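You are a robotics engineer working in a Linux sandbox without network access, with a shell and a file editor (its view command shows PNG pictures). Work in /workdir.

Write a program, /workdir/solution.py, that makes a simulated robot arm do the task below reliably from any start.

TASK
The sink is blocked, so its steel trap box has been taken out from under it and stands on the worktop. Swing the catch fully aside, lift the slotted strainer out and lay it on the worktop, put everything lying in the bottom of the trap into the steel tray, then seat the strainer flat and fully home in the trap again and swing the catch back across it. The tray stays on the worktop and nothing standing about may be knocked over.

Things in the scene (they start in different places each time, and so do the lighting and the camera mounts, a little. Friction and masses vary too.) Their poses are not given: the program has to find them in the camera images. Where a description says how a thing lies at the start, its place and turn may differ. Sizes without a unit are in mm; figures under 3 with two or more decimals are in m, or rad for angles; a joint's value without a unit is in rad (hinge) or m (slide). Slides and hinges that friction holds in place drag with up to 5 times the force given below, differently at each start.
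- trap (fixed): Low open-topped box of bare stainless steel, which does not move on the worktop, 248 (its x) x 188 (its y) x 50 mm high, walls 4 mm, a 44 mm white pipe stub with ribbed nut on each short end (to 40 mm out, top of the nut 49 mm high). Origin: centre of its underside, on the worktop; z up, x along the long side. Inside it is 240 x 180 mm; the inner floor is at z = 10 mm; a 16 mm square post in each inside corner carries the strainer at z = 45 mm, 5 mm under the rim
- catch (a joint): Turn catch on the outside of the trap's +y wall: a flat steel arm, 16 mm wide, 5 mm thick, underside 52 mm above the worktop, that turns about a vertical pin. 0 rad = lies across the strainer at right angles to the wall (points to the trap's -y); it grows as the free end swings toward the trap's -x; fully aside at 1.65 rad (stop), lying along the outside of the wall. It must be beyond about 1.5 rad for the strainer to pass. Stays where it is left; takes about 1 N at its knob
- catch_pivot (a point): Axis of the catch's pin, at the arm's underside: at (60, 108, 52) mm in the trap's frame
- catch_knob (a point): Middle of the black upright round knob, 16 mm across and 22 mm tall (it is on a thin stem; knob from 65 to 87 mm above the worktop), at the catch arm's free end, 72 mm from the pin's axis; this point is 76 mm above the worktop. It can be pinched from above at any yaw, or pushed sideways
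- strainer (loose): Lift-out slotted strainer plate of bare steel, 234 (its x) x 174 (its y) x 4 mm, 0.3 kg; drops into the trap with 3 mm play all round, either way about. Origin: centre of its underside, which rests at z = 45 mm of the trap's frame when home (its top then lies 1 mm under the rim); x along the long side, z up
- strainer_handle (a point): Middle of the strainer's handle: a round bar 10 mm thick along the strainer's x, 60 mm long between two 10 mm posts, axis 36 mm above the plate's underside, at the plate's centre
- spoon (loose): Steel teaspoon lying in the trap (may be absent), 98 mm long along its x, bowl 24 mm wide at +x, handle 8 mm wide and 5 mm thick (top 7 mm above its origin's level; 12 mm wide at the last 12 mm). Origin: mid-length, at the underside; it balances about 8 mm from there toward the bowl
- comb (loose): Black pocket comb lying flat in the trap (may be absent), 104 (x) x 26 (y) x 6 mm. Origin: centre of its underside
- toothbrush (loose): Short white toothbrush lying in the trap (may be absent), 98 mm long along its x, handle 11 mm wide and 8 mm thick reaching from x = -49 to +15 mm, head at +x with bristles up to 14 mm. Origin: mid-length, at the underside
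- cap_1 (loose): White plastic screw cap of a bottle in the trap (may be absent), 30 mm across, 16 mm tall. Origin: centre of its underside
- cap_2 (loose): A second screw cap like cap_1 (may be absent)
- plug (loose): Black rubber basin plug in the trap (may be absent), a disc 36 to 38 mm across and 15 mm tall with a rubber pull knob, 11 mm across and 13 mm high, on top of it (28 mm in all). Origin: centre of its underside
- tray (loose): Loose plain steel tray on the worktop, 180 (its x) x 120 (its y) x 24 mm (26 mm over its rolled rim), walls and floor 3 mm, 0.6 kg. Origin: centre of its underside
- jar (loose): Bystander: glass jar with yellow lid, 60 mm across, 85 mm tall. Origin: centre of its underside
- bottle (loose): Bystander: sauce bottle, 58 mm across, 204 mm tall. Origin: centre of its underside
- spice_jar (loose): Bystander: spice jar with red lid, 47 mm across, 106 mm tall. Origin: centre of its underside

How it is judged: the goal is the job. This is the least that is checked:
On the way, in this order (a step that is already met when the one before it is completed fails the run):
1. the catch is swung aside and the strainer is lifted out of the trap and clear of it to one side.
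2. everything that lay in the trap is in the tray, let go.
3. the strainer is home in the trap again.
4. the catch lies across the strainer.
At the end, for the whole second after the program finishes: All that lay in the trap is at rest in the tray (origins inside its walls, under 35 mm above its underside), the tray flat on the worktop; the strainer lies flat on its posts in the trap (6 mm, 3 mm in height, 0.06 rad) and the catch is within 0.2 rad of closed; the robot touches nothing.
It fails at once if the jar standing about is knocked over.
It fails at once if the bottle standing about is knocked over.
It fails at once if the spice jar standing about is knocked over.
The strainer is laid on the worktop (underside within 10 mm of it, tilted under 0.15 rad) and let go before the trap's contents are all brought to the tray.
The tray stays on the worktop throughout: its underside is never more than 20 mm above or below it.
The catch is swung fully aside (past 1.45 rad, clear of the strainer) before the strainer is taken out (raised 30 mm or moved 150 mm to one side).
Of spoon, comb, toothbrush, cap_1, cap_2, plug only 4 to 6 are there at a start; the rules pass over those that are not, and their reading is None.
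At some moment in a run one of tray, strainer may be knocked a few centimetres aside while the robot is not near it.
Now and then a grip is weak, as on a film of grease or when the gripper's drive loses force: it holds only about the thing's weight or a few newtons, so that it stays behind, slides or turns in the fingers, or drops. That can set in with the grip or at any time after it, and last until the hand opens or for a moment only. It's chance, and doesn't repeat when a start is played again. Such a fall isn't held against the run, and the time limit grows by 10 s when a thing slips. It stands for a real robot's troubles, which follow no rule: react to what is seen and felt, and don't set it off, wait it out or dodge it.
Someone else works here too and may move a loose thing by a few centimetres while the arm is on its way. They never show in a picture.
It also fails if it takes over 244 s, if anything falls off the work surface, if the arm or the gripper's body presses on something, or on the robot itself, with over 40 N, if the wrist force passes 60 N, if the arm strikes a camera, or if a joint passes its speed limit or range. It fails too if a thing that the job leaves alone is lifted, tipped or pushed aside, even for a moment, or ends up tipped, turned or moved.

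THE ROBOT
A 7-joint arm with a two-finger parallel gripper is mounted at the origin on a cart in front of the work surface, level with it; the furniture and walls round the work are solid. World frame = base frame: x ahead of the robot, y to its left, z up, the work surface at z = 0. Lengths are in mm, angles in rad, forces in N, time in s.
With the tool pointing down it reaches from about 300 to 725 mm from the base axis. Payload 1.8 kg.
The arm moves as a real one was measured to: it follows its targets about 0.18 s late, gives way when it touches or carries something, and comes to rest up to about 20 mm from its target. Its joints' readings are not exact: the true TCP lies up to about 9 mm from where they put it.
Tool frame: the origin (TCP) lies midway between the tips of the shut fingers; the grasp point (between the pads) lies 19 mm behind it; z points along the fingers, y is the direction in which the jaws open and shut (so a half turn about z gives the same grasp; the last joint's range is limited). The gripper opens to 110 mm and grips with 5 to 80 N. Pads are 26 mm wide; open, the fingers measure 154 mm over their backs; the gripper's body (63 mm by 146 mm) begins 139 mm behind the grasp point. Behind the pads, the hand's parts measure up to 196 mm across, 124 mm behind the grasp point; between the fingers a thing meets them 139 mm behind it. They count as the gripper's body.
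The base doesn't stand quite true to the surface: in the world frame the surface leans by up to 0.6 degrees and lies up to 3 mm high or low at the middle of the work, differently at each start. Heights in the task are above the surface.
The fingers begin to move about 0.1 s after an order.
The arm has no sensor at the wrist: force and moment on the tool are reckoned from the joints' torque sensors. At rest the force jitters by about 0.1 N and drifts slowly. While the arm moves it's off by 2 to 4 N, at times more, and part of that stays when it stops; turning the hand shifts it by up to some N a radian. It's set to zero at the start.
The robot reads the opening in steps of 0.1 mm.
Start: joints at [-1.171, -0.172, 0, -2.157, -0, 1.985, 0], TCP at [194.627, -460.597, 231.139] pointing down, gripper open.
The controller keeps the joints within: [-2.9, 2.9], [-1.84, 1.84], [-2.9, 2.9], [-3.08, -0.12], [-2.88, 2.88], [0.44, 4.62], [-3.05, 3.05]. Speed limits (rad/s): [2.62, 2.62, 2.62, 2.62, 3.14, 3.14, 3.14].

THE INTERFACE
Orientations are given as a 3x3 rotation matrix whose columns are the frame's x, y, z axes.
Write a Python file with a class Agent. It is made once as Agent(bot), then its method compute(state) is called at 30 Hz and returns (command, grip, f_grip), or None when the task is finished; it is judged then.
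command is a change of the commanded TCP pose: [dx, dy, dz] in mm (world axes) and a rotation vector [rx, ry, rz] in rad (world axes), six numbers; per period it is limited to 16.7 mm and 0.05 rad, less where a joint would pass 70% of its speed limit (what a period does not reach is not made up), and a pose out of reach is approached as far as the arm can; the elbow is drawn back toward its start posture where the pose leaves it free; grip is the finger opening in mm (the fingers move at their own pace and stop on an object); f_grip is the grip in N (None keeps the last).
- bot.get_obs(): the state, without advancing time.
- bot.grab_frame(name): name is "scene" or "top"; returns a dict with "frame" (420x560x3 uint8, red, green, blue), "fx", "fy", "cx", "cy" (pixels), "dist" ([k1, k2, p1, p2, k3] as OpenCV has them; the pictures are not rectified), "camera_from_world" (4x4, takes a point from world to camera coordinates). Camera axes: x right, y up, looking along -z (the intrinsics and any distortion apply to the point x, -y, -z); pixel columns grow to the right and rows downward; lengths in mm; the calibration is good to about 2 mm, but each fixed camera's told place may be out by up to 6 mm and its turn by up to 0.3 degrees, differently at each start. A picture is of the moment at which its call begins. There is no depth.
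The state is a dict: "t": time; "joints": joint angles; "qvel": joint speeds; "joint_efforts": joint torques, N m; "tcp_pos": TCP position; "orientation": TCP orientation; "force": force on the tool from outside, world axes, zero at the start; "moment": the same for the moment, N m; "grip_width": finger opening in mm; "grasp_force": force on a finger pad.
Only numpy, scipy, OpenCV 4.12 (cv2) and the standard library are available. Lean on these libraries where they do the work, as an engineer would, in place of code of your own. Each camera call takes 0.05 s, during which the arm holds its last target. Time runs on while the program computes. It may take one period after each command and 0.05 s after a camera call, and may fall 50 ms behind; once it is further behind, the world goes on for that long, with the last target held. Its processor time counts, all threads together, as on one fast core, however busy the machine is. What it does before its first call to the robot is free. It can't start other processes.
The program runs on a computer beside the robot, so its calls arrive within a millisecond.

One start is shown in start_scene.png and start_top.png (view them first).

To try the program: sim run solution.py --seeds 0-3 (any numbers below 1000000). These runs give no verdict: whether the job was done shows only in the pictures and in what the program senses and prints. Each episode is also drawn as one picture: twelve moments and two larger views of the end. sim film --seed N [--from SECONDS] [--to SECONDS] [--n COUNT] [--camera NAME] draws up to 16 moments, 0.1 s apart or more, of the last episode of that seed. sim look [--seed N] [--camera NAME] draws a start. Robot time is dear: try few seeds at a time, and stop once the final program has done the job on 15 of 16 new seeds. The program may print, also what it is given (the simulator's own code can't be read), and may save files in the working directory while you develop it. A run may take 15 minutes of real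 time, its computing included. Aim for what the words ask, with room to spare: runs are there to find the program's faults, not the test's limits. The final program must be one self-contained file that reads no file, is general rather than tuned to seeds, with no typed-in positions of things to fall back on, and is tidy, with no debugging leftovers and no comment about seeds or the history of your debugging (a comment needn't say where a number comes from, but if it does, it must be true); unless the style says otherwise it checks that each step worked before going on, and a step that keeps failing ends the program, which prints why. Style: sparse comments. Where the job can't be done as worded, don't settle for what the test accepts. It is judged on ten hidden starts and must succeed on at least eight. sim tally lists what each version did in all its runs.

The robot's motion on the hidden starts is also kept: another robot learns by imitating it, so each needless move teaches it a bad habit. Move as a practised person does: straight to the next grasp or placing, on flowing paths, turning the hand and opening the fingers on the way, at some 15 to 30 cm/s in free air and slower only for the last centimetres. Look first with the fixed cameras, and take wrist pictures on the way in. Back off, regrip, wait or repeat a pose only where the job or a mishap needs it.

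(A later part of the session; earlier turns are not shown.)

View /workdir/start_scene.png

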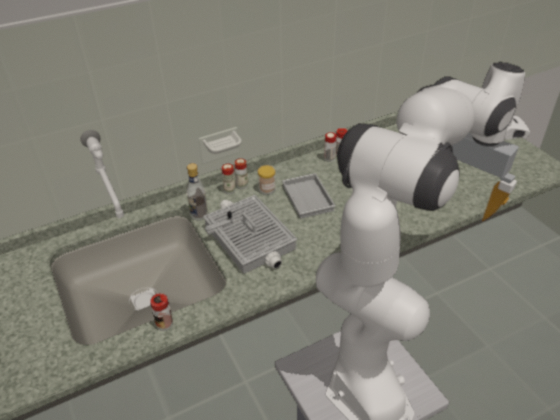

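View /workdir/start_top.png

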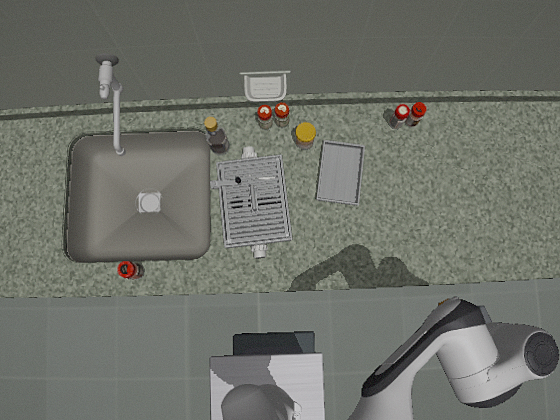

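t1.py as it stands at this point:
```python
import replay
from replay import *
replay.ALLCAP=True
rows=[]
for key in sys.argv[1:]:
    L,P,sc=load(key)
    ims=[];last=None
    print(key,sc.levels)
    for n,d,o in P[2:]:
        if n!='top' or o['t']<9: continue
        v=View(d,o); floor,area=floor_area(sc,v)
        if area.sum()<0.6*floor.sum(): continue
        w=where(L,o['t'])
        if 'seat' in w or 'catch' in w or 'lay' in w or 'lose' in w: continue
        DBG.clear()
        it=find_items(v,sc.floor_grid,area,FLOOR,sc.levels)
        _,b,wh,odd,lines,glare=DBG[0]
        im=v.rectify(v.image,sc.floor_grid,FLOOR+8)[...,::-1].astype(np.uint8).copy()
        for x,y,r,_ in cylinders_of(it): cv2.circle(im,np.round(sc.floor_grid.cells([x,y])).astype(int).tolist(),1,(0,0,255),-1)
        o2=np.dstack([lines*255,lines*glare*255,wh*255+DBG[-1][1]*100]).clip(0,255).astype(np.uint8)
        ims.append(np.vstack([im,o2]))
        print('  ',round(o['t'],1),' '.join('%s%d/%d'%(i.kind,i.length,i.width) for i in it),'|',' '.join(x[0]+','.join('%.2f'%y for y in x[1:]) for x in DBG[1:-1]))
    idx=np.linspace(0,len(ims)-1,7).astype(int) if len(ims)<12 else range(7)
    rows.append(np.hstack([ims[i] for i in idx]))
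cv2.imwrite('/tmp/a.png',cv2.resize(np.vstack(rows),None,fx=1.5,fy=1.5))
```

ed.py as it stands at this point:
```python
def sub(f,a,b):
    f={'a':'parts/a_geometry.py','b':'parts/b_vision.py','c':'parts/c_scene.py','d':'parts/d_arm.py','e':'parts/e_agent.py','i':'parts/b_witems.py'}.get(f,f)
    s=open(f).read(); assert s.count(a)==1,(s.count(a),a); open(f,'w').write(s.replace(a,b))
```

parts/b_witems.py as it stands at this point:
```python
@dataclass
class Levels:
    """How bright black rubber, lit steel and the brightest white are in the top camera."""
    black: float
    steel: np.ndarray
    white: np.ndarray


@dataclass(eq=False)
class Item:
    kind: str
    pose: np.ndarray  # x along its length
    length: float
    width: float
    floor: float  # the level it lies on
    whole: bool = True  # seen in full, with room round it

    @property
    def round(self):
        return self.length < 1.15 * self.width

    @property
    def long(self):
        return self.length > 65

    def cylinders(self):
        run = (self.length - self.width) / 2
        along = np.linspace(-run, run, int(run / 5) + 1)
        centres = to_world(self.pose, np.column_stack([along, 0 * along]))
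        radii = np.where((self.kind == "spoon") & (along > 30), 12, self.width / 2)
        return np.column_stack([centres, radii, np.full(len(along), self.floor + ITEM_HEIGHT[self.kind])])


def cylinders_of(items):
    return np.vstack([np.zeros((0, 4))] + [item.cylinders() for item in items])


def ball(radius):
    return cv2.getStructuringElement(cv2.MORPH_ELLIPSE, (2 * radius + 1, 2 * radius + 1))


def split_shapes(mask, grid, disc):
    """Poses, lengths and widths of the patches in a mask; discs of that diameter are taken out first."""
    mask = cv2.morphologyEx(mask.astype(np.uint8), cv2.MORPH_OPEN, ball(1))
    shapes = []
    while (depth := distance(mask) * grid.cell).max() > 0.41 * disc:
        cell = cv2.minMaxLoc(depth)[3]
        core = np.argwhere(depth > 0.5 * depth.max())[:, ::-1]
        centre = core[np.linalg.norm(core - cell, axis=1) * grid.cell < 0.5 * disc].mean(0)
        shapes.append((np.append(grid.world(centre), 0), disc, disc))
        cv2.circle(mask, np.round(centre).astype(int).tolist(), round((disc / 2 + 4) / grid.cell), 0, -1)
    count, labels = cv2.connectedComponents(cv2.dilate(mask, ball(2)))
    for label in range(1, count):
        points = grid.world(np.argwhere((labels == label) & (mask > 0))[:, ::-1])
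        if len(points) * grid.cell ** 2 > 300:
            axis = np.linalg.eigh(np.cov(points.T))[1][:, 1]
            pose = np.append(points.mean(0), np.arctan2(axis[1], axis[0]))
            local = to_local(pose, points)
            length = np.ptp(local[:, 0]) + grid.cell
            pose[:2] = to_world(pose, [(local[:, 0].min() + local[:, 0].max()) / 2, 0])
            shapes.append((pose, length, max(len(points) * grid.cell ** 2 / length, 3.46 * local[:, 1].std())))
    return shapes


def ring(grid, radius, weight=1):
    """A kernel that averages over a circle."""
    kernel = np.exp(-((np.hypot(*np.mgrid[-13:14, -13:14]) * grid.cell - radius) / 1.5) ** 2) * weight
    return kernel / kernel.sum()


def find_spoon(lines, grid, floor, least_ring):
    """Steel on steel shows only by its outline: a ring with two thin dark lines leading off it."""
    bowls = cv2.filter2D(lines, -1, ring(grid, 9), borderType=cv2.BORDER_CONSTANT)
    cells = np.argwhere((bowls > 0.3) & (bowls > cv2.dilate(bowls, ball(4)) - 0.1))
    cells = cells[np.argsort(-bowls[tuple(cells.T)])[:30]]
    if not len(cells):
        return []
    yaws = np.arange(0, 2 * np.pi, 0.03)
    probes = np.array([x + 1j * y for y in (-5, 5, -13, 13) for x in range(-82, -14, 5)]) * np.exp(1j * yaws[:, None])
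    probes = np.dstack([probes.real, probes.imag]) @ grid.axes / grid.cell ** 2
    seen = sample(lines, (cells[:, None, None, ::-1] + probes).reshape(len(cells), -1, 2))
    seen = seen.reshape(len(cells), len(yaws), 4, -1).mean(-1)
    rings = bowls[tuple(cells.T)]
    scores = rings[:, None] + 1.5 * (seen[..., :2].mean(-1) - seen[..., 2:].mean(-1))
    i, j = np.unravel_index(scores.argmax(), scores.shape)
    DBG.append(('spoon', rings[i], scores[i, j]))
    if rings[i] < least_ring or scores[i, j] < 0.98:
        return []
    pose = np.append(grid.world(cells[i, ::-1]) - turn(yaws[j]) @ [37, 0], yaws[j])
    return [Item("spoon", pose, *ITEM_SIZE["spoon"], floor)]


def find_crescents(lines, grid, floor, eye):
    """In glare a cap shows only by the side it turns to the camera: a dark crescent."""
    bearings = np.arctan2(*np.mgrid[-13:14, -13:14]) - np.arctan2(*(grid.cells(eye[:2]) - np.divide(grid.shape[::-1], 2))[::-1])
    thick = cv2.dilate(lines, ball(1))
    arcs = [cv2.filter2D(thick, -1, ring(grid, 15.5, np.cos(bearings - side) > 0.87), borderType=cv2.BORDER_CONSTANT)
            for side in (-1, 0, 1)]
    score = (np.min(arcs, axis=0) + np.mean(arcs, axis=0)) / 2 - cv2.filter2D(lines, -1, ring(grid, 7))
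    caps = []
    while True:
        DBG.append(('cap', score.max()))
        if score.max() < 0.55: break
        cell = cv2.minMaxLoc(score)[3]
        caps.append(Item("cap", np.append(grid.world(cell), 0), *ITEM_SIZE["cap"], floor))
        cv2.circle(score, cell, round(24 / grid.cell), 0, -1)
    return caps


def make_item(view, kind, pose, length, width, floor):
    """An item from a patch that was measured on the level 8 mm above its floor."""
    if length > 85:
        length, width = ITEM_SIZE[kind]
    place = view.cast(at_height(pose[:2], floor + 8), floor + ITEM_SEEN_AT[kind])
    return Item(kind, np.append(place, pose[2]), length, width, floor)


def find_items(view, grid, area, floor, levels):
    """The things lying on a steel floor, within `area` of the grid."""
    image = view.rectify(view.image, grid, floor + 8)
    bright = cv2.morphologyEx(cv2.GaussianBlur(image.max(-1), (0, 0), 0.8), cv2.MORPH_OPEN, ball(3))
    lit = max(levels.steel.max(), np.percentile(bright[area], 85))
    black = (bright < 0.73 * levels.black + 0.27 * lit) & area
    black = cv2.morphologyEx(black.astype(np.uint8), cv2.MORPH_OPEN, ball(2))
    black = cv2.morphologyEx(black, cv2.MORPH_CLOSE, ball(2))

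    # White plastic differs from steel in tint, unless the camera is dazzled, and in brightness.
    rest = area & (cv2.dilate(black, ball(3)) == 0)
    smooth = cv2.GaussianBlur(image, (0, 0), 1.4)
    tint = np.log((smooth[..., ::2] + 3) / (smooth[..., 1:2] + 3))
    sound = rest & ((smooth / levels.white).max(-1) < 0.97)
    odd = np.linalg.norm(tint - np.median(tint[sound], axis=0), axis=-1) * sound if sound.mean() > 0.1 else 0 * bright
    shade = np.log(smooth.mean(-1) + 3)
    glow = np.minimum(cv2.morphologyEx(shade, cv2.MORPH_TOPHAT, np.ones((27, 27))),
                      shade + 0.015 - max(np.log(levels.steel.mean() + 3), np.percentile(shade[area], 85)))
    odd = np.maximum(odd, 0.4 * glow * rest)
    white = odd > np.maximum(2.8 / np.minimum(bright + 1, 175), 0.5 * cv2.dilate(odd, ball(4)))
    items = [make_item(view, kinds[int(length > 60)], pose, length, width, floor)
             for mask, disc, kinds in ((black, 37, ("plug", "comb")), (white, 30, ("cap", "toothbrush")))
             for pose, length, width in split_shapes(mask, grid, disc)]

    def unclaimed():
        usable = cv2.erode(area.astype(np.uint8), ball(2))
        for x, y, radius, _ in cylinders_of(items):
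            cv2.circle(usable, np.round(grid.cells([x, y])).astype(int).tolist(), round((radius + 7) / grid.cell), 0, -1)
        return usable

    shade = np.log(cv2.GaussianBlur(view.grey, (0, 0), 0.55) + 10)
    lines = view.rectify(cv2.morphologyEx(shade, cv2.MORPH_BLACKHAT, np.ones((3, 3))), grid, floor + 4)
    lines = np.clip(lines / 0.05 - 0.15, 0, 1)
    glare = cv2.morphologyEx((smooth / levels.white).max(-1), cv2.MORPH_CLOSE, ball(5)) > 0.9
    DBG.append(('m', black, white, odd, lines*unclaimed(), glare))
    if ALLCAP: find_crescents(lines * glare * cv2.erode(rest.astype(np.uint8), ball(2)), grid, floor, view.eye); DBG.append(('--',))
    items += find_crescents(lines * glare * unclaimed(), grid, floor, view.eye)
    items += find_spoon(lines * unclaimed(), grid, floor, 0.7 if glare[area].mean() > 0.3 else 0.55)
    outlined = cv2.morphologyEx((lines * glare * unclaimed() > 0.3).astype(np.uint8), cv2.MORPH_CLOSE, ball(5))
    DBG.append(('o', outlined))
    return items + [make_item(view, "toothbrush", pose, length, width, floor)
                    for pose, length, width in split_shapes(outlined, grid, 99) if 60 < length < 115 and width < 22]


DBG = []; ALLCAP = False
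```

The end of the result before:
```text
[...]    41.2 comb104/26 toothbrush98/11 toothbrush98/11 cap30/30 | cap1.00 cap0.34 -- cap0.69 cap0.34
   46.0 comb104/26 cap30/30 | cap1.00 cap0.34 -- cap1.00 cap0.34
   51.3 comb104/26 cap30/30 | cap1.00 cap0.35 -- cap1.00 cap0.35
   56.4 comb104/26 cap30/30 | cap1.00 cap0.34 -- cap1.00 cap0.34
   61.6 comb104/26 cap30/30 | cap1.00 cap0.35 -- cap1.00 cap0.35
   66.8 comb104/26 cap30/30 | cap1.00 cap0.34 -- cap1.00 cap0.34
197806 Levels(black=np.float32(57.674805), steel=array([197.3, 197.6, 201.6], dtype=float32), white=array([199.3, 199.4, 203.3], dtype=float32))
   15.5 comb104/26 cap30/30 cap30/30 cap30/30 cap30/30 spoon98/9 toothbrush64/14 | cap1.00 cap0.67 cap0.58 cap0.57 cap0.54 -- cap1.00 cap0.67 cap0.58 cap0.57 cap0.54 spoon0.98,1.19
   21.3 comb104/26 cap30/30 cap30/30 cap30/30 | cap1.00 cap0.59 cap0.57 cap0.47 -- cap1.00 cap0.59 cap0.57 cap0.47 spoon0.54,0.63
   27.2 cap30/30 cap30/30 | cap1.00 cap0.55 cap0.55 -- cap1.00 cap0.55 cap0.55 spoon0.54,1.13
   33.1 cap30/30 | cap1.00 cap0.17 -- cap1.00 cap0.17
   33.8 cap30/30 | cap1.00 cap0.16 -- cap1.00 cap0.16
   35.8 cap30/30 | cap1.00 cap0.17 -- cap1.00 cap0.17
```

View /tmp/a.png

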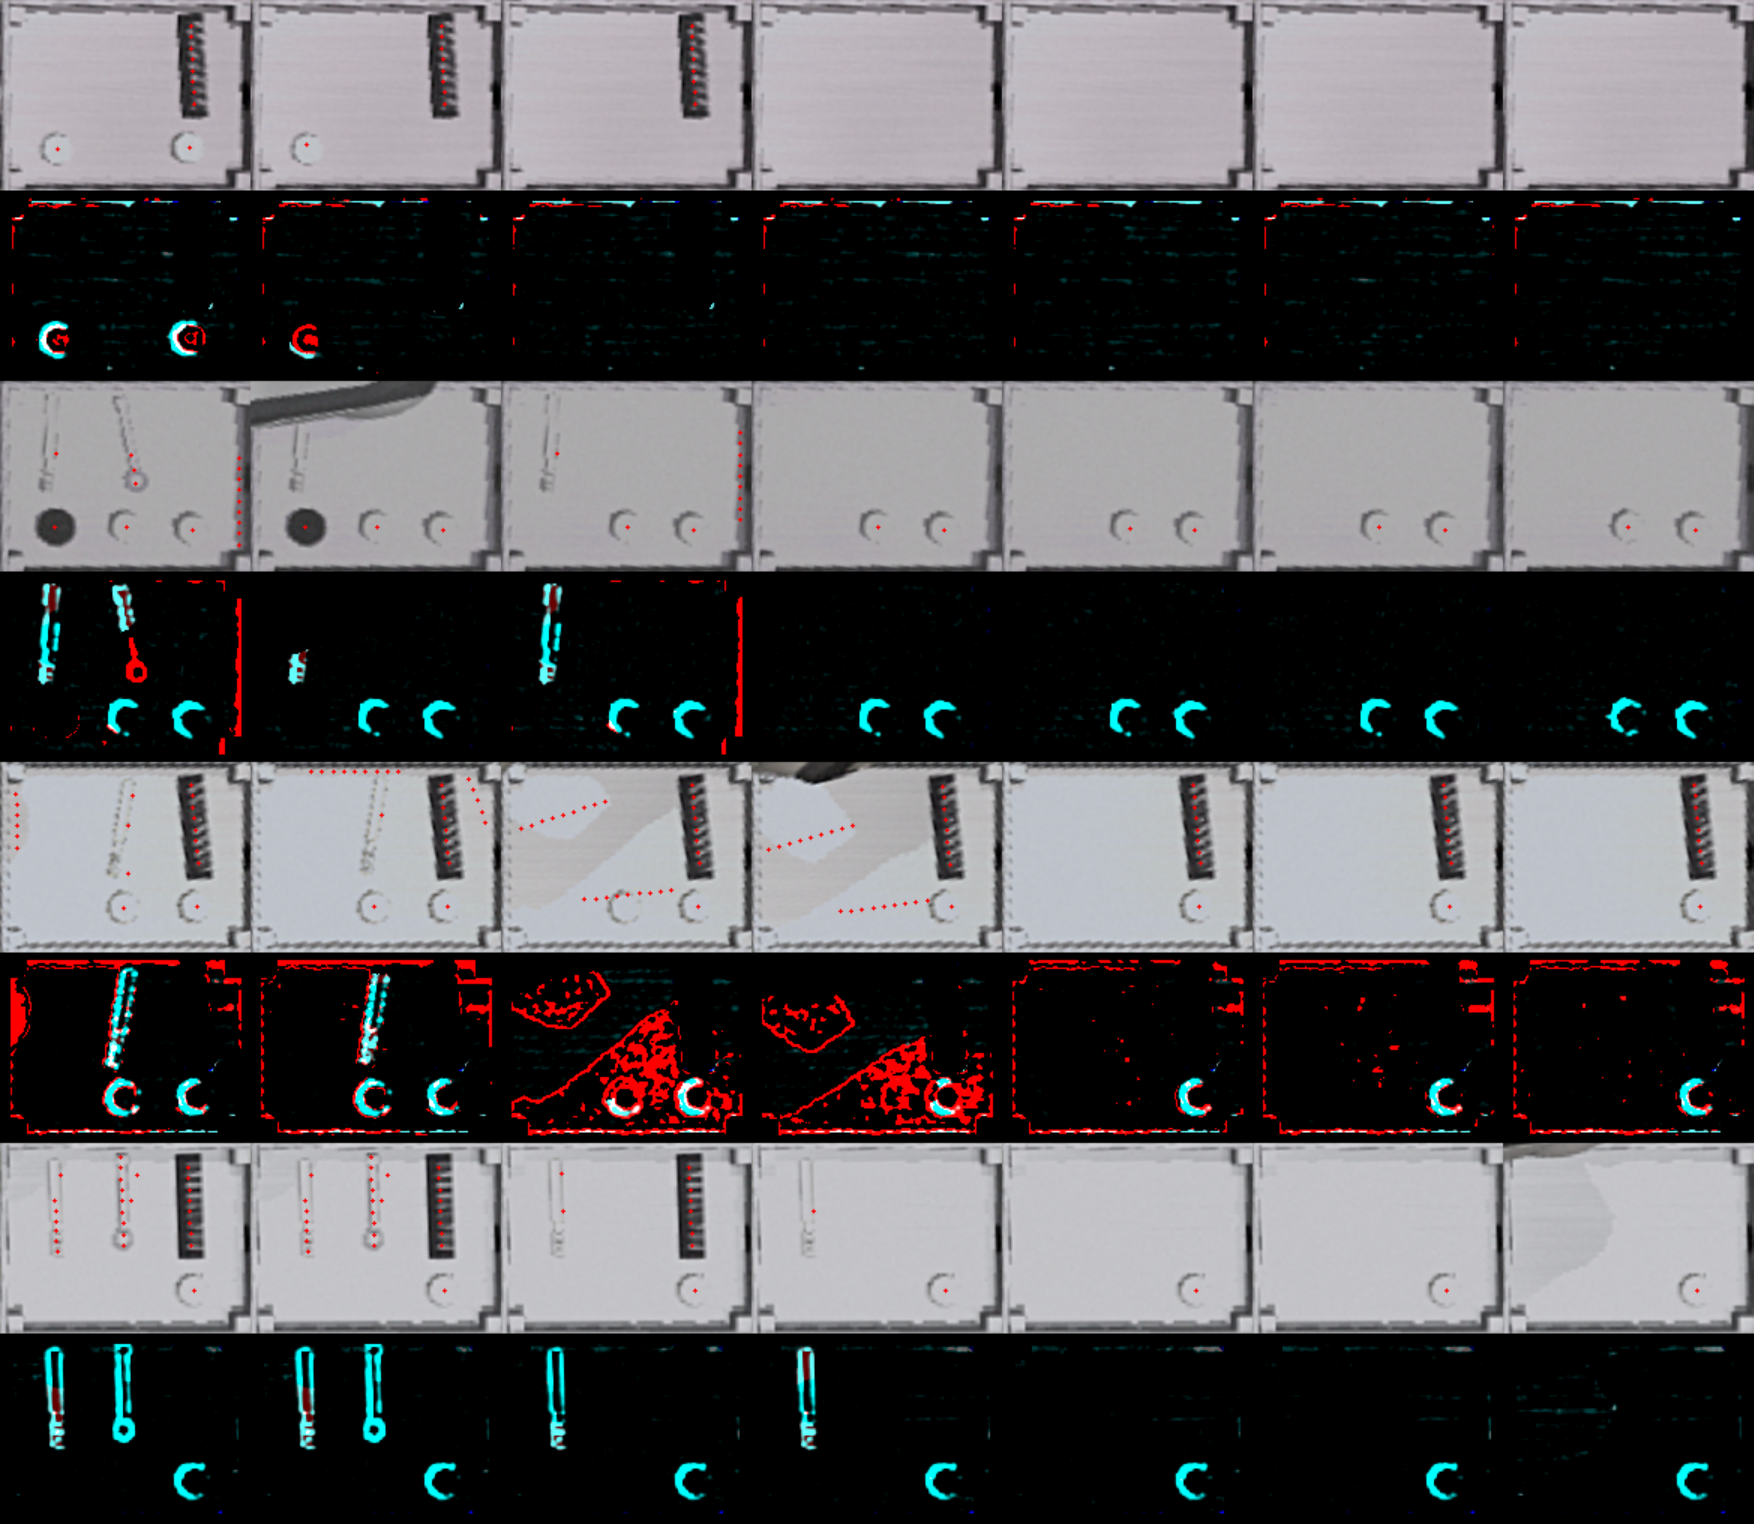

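```bash
cd /workdir; python - <<'E'
s=open('parts/b_witems.py').read()
a=s.index('def find_crescents'); b=s.index('def make_item')
s=s[:a]+'''def find_crescents(lines, grid, floor, eye):
    """In glare a cap shows only by the side that it turns to the camera: a dark crescent."""
    facing = grid.cells(eye[:2]) - np.divide(grid.shape[::-1], 2)
    bearings = np.arctan2(*np.mgrid[-13:14, -13:14]) - np.arctan2(facing[1], facing[0])
    thick = cv2.dilate(lines, ball(1))
    arcs = [mean_over(thick, ring(grid, 15.5) * (np.cos(bearings - side) > 0.87)) for side in (-1.1, 0, 1.1)]
    score = (np.min(arcs, axis=0) + np.mean(arcs, axis=0)) / 2 - mean_over(lines, ring(grid, 7))
    score -= np.maximum(mean_over(lines, ring(grid, 15.5) * (np.cos(bearings) < -0.7)) - 0.6, 0)
    centres = cv2.connectedComponentsWithStats(cv2.dilate((score > 0.78).astype(np.uint8), ball(3)))[3][1:]
    s2=score.copy(); [cv2.circle(s2, c.round().astype(int).tolist(), 14, 0, -1) for c in centres]; DBG.append(('cap', *[cv2.dilate(score,ball(3))[int(c[1]),int(c[0])] for c in centres], s2.max()))
    return [Item("cap", np.append(grid.world(centre), 0), *ITEM_SIZE["cap"], floor) for centre in centres]


'''+s[b:]
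a=s.index('def ring('); b=s.index('def find_spoon')
s=s[:a]+'''def ring(grid, radius):
    return np.exp(-((np.hypot(*np.mgrid[-13:14, -13:14]) * grid.cell - radius) / 1.5) ** 2)


def mean_over(image, kernel):
    return cv2.filter2D(image, -1, kernel / kernel.sum(), borderType=cv2.BORDER_CONSTANT)


'''+s[b:]
s=s.replace("cv2.filter2D(lines, -1, ring(grid, 9), borderType=cv2.BORDER_CONSTANT)","mean_over(lines, ring(grid, 9))")
a=s.index('    # White plastic differs'); b=s.index('    white = odd')
s=s[:a]+'''    # White plastic differs from steel in tint or in brightness, except where the steel dazzles the camera.
    smooth = cv2.GaussianBlur(image, (0, 0), 1.4)
    dazzle = cv2.morphologyEx((smooth / levels.white).max(-1), cv2.MORPH_CLOSE, ball(5))
    plain = cv2.dilate(cv2.erode(dazzle, np.ones((25, 25))), np.ones((31, 31))) < 0.94
    plain &= area & (cv2.dilate(black, ball(3)) == 0)
    odd = np.zeros_like(bright)
    if plain.mean() > 0.12:
        tint, shade = np.log((smooth[..., ::2] + 3) / (smooth[..., 1:2] + 3)), np.log(smooth.mean(-1))
        glow = np.minimum(cv2.morphologyEx(shade, cv2.MORPH_TOPHAT, np.ones((25, 25))),
                          shade + 0.01 - max(np.log(levels.steel.mean()), np.percentile(shade[area], 85)))
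        odd = np.maximum(np.linalg.norm(tint - np.median(tint[plain], axis=0), axis=-1), 0.4 * glow) * plain
'''+s[b:]
s=s.replace("    glare = cv2.morphologyEx((smooth / levels.white).max(-1), cv2.MORPH_CLOSE, ball(5)) > 0.9\n","    glare = dazzle > 0.88\n")
s=s.replace("cv2.erode(rest.astype(np.uint8), ball(2))","cv2.erode((area&(cv2.dilate(black, ball(3)) == 0)).astype(np.uint8), ball(2))")
open('parts/b_witems.py','w').write(s)
E
python t1.py 192640 198313 189518 197806; cp /tmp/a.png /tmp/b.png;  python t1.py 191857 190734 191548 195166
```

View /tmp/b.png

View /tmp/a.png

```text
192640 Levels(black=np.float32(48.523438), steel=array([187.4, 180.5, 187.1], dtype=float32), white=array([193. , 191.9, 197.1], dtype=float32))
   15.9 comb104/26 cap30/30 cap30/30 | cap1.00,1.00,0.18 -- cap1.00,1.00,0.18
   22.0 comb104/26 cap30/30 | cap1.00,0.17 -- cap1.00,0.17
   28.1 comb104/26 | cap0.16 -- cap0.16
   33.6  | cap0.20 -- cap0.20
   39.0  | cap0.18 -- cap0.18
   43.5  | cap0.21 -- cap0.21
   48.1  | cap0.17 -- cap0.17
   52.3  | cap0.18 -- cap0.18
   56.8  | cap0.19 -- cap0.19
198313 Levels(black=np.float32(66.708984), steel=array([172.9, 170.9, 173.6], dtype=float32), white=array([174.8, 173.2, 175.2], dtype=float32))
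   17.1 plug37/37 cap30/30 cap30/30 spoon98/9 toothbrush98/11 | cap1.00,1.00,0.59 -- cap1.00,1.00,0.59 spoon0.95,2.07
   21.5 plug37/37 cap30/30 cap30/30 | cap1.00,1.00,0.33 -- cap1.00,1.00,0.33 spoon0.56,0.63
   26.4 cap30/30 cap30/30 toothbrush98/11 | cap1.00,1.00,0.57 -- cap1.00,1.00,0.57 spoon0.56,1.61
   31.0 cap30/30 cap30/30 | cap1.00,1.00,0.17 -- cap1.00,1.00,0.17
   36.1 cap30/30 cap30/30 | cap1.00,1.00,0.15 -- cap1.00,1.00,0.15
   41.4 cap30/30 cap30/30 | cap1.00,1.00,0.16 -- cap1.00,1.00,0.16
   46.6 cap30/30 cap30/30 | cap1.00,1.00,0.15 -- cap1.00,1.00,0.15
   51.8 cap30/30 cap30/30 | cap0.99,1.00,0.15 -- cap0.99,1.00,0.15
   57.0 cap30/30 cap30/30 | cap0.99,1.00,0.15 -- cap0.99,1.00,0.15
189518 Levels(black=np.float32(59.195312), steel=array([194.3, 198.7, 205. ], dtype=float32), white=array([195.6, 200.1, 207.2], dtype=float32))
   16.0 comb104/26 cap30/30 cap30/30 toothbrush98/11 | cap0.99,1.00,0.68 -- cap0.99,1.00,0.68 spoon0.54,1.67
   20.7 comb104/26 cap30/30 cap30/30 toothbrush98/11 | cap1.00,1.00,0.61 -- cap1.00,1.00,0.61 spoon0.53,1.68
   25.3 comb104/26 cap30/30 cap30/30 toothbrush98/11 | cap0.99,1.00,0.55 -- cap0.99,1.00,0.55 spoon0.54,1.78
   31.5 comb104/26 cap28/16 cap30/30 cap30/30 | cap0.99,1.00,0.33 -- cap0.99,1.00,0.33
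   36.3 comb104/26 cap30/30 cap30/30 | cap0.99,1.00,0.33 -- cap0.99,1.00,0.33
   41.2 comb104/26 cap30/30 | cap1.00,0.33 -- cap1.00,0.33
   46.0 comb104/26 cap30/30 | cap1.00,0.33 -- cap1.00,0.33
   51.3 comb104/26 cap30/30 | cap1.00,0.33 -- cap1.00,0.33
   56.4 comb104/26 cap30/30 | cap1.00,0.32 -- cap1.00,0.32
   61.6 comb104/26 cap30/30 | cap1.00,0.33 -- cap1.00,0.33
   66.8 comb104/26 cap30/30 | cap1.00,0.33 -- cap1.00,0.33
197806 Levels(black=np.float32(57.674805), steel=array([197.3, 197.6, 201.6], dtype=float32), white=array([199.3, 199.4, 203.3], dtype=float32))
   15.5 comb104/26 cap30/30 spoon98/9 toothbrush98/11 | cap1.00,0.60 -- cap1.00,0.60 spoon0.98,2.35
   21.3 comb104/26 cap30/30 toothbrush98/11 | cap1.00,0.52 -- cap1.00,0.52 spoon0.54,1.81
   27.2 cap30/30 toothbrush98/11 | cap1.00,0.50 -- cap1.00,0.50 spoon0.54,1.80
   33.1 cap30/30 | cap1.00,0.16 -- cap1.00,0.16
   33.8 cap30/30 | cap1.00,0.15 -- cap1.00,0.15
   35.8 cap30/30 | cap1.00,0.16 -- cap1.00,0.16
191857 Levels(black=np.float32(39.125), steel=array([171.5, 173.4, 175.9], dtype=float32), white=array([207.9, 206.9, 206.1], dtype=float32))
   15.6 comb104/26 cap30/30 cap30/30 toothbrush66/9 spoon98/9 | cap0.12 -- cap0.00 spoon0.99,1.33
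   24.4 comb84/21 cap30/30 spoon98/9 | cap0.06 -- cap0.00 spoon0.98,1.84
   29.0 comb104/26 spoon98/9 | cap0.00 -- cap0.00 spoon0.98,1.92
   34.0 spoon98/9 | cap0.00 -- cap0.00 spoon0.98,1.92
   39.0  | cap0.00 -- cap0.00
   39.6  | cap0.00 -- cap0.00
   41.5  | cap0.00 -- cap0.00
190734 Levels(black=np.float32(33.371094), steel=array([157.5, 159.9, 157.5], dtype=float32), white=array([199.2, 196.7, 189.7], dtype=float32))
   15.4 comb104/26 cap30/30 toothbrush98/11 spoon98/9 | cap0.17 -- cap0.00 spoon0.98,2.07
   20.5 comb104/26 cap30/30 spoon98/9 | cap0.14 -- cap0.00 spoon0.99,2.04
   26.0 cap30/30 spoon98/9 | cap0.11 -- cap0.00 spoon0.98,2.01
   31.3 cap30/30 | cap0.14 -- cap0.00
   37.1  | cap0.00 -- cap0.00
   37.7  | cap0.00 -- cap0.00
   39.3  | cap0.00 -- cap0.00 spoon0.31,0.66
191548 Levels(black=np.float32(28.625), steel=array([168.3, 169.5, 171.8], dtype=float32), white=array([197.2, 196.1, 195.2], dtype=float32))
   17.1 cap30/30 cap30/30 spoon98/9 | cap0.58 -- cap0.36 spoon0.79,1.67
   21.9 cap30/30 spoon98/9 | cap0.55 -- cap0.41 spoon0.78,1.68
   27.4 cap30/30 | cap0.22 -- cap0.03
   32.5  | cap0.04 -- cap0.04 spoon0.31,0.48
   33.1  | cap0.04 -- cap0.04 spoon0.31,0.51
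   35.0  | cap0.04 -- cap0.04 spoon0.31,0.51
195166 Levels(black=np.float32(26.652344), steel=array([157.2, 157.5, 162.5], dtype=float32), white=array([195. , 194.9, 192.6], dtype=float32))
   19.6 comb104/26 cap30/30 toothbrush98/11 | cap0.02 -- cap0.00 spoon0.40,0.74
   24.3 comb77/22 toothbrush98/11 | cap0.00 -- cap0.00 spoon0.42,0.70
   28.8 comb104/26 | cap0.00 -- cap0.00 spoon0.44,0.74
   33.5  | cap0.00 -- cap0.00 spoon0.41,0.70
   34.1  | cap0.00 -- cap0.00 spoon0.36,0.72
   35.8  | cap0.00 -- cap0.00 spoon0.37,0.72
```

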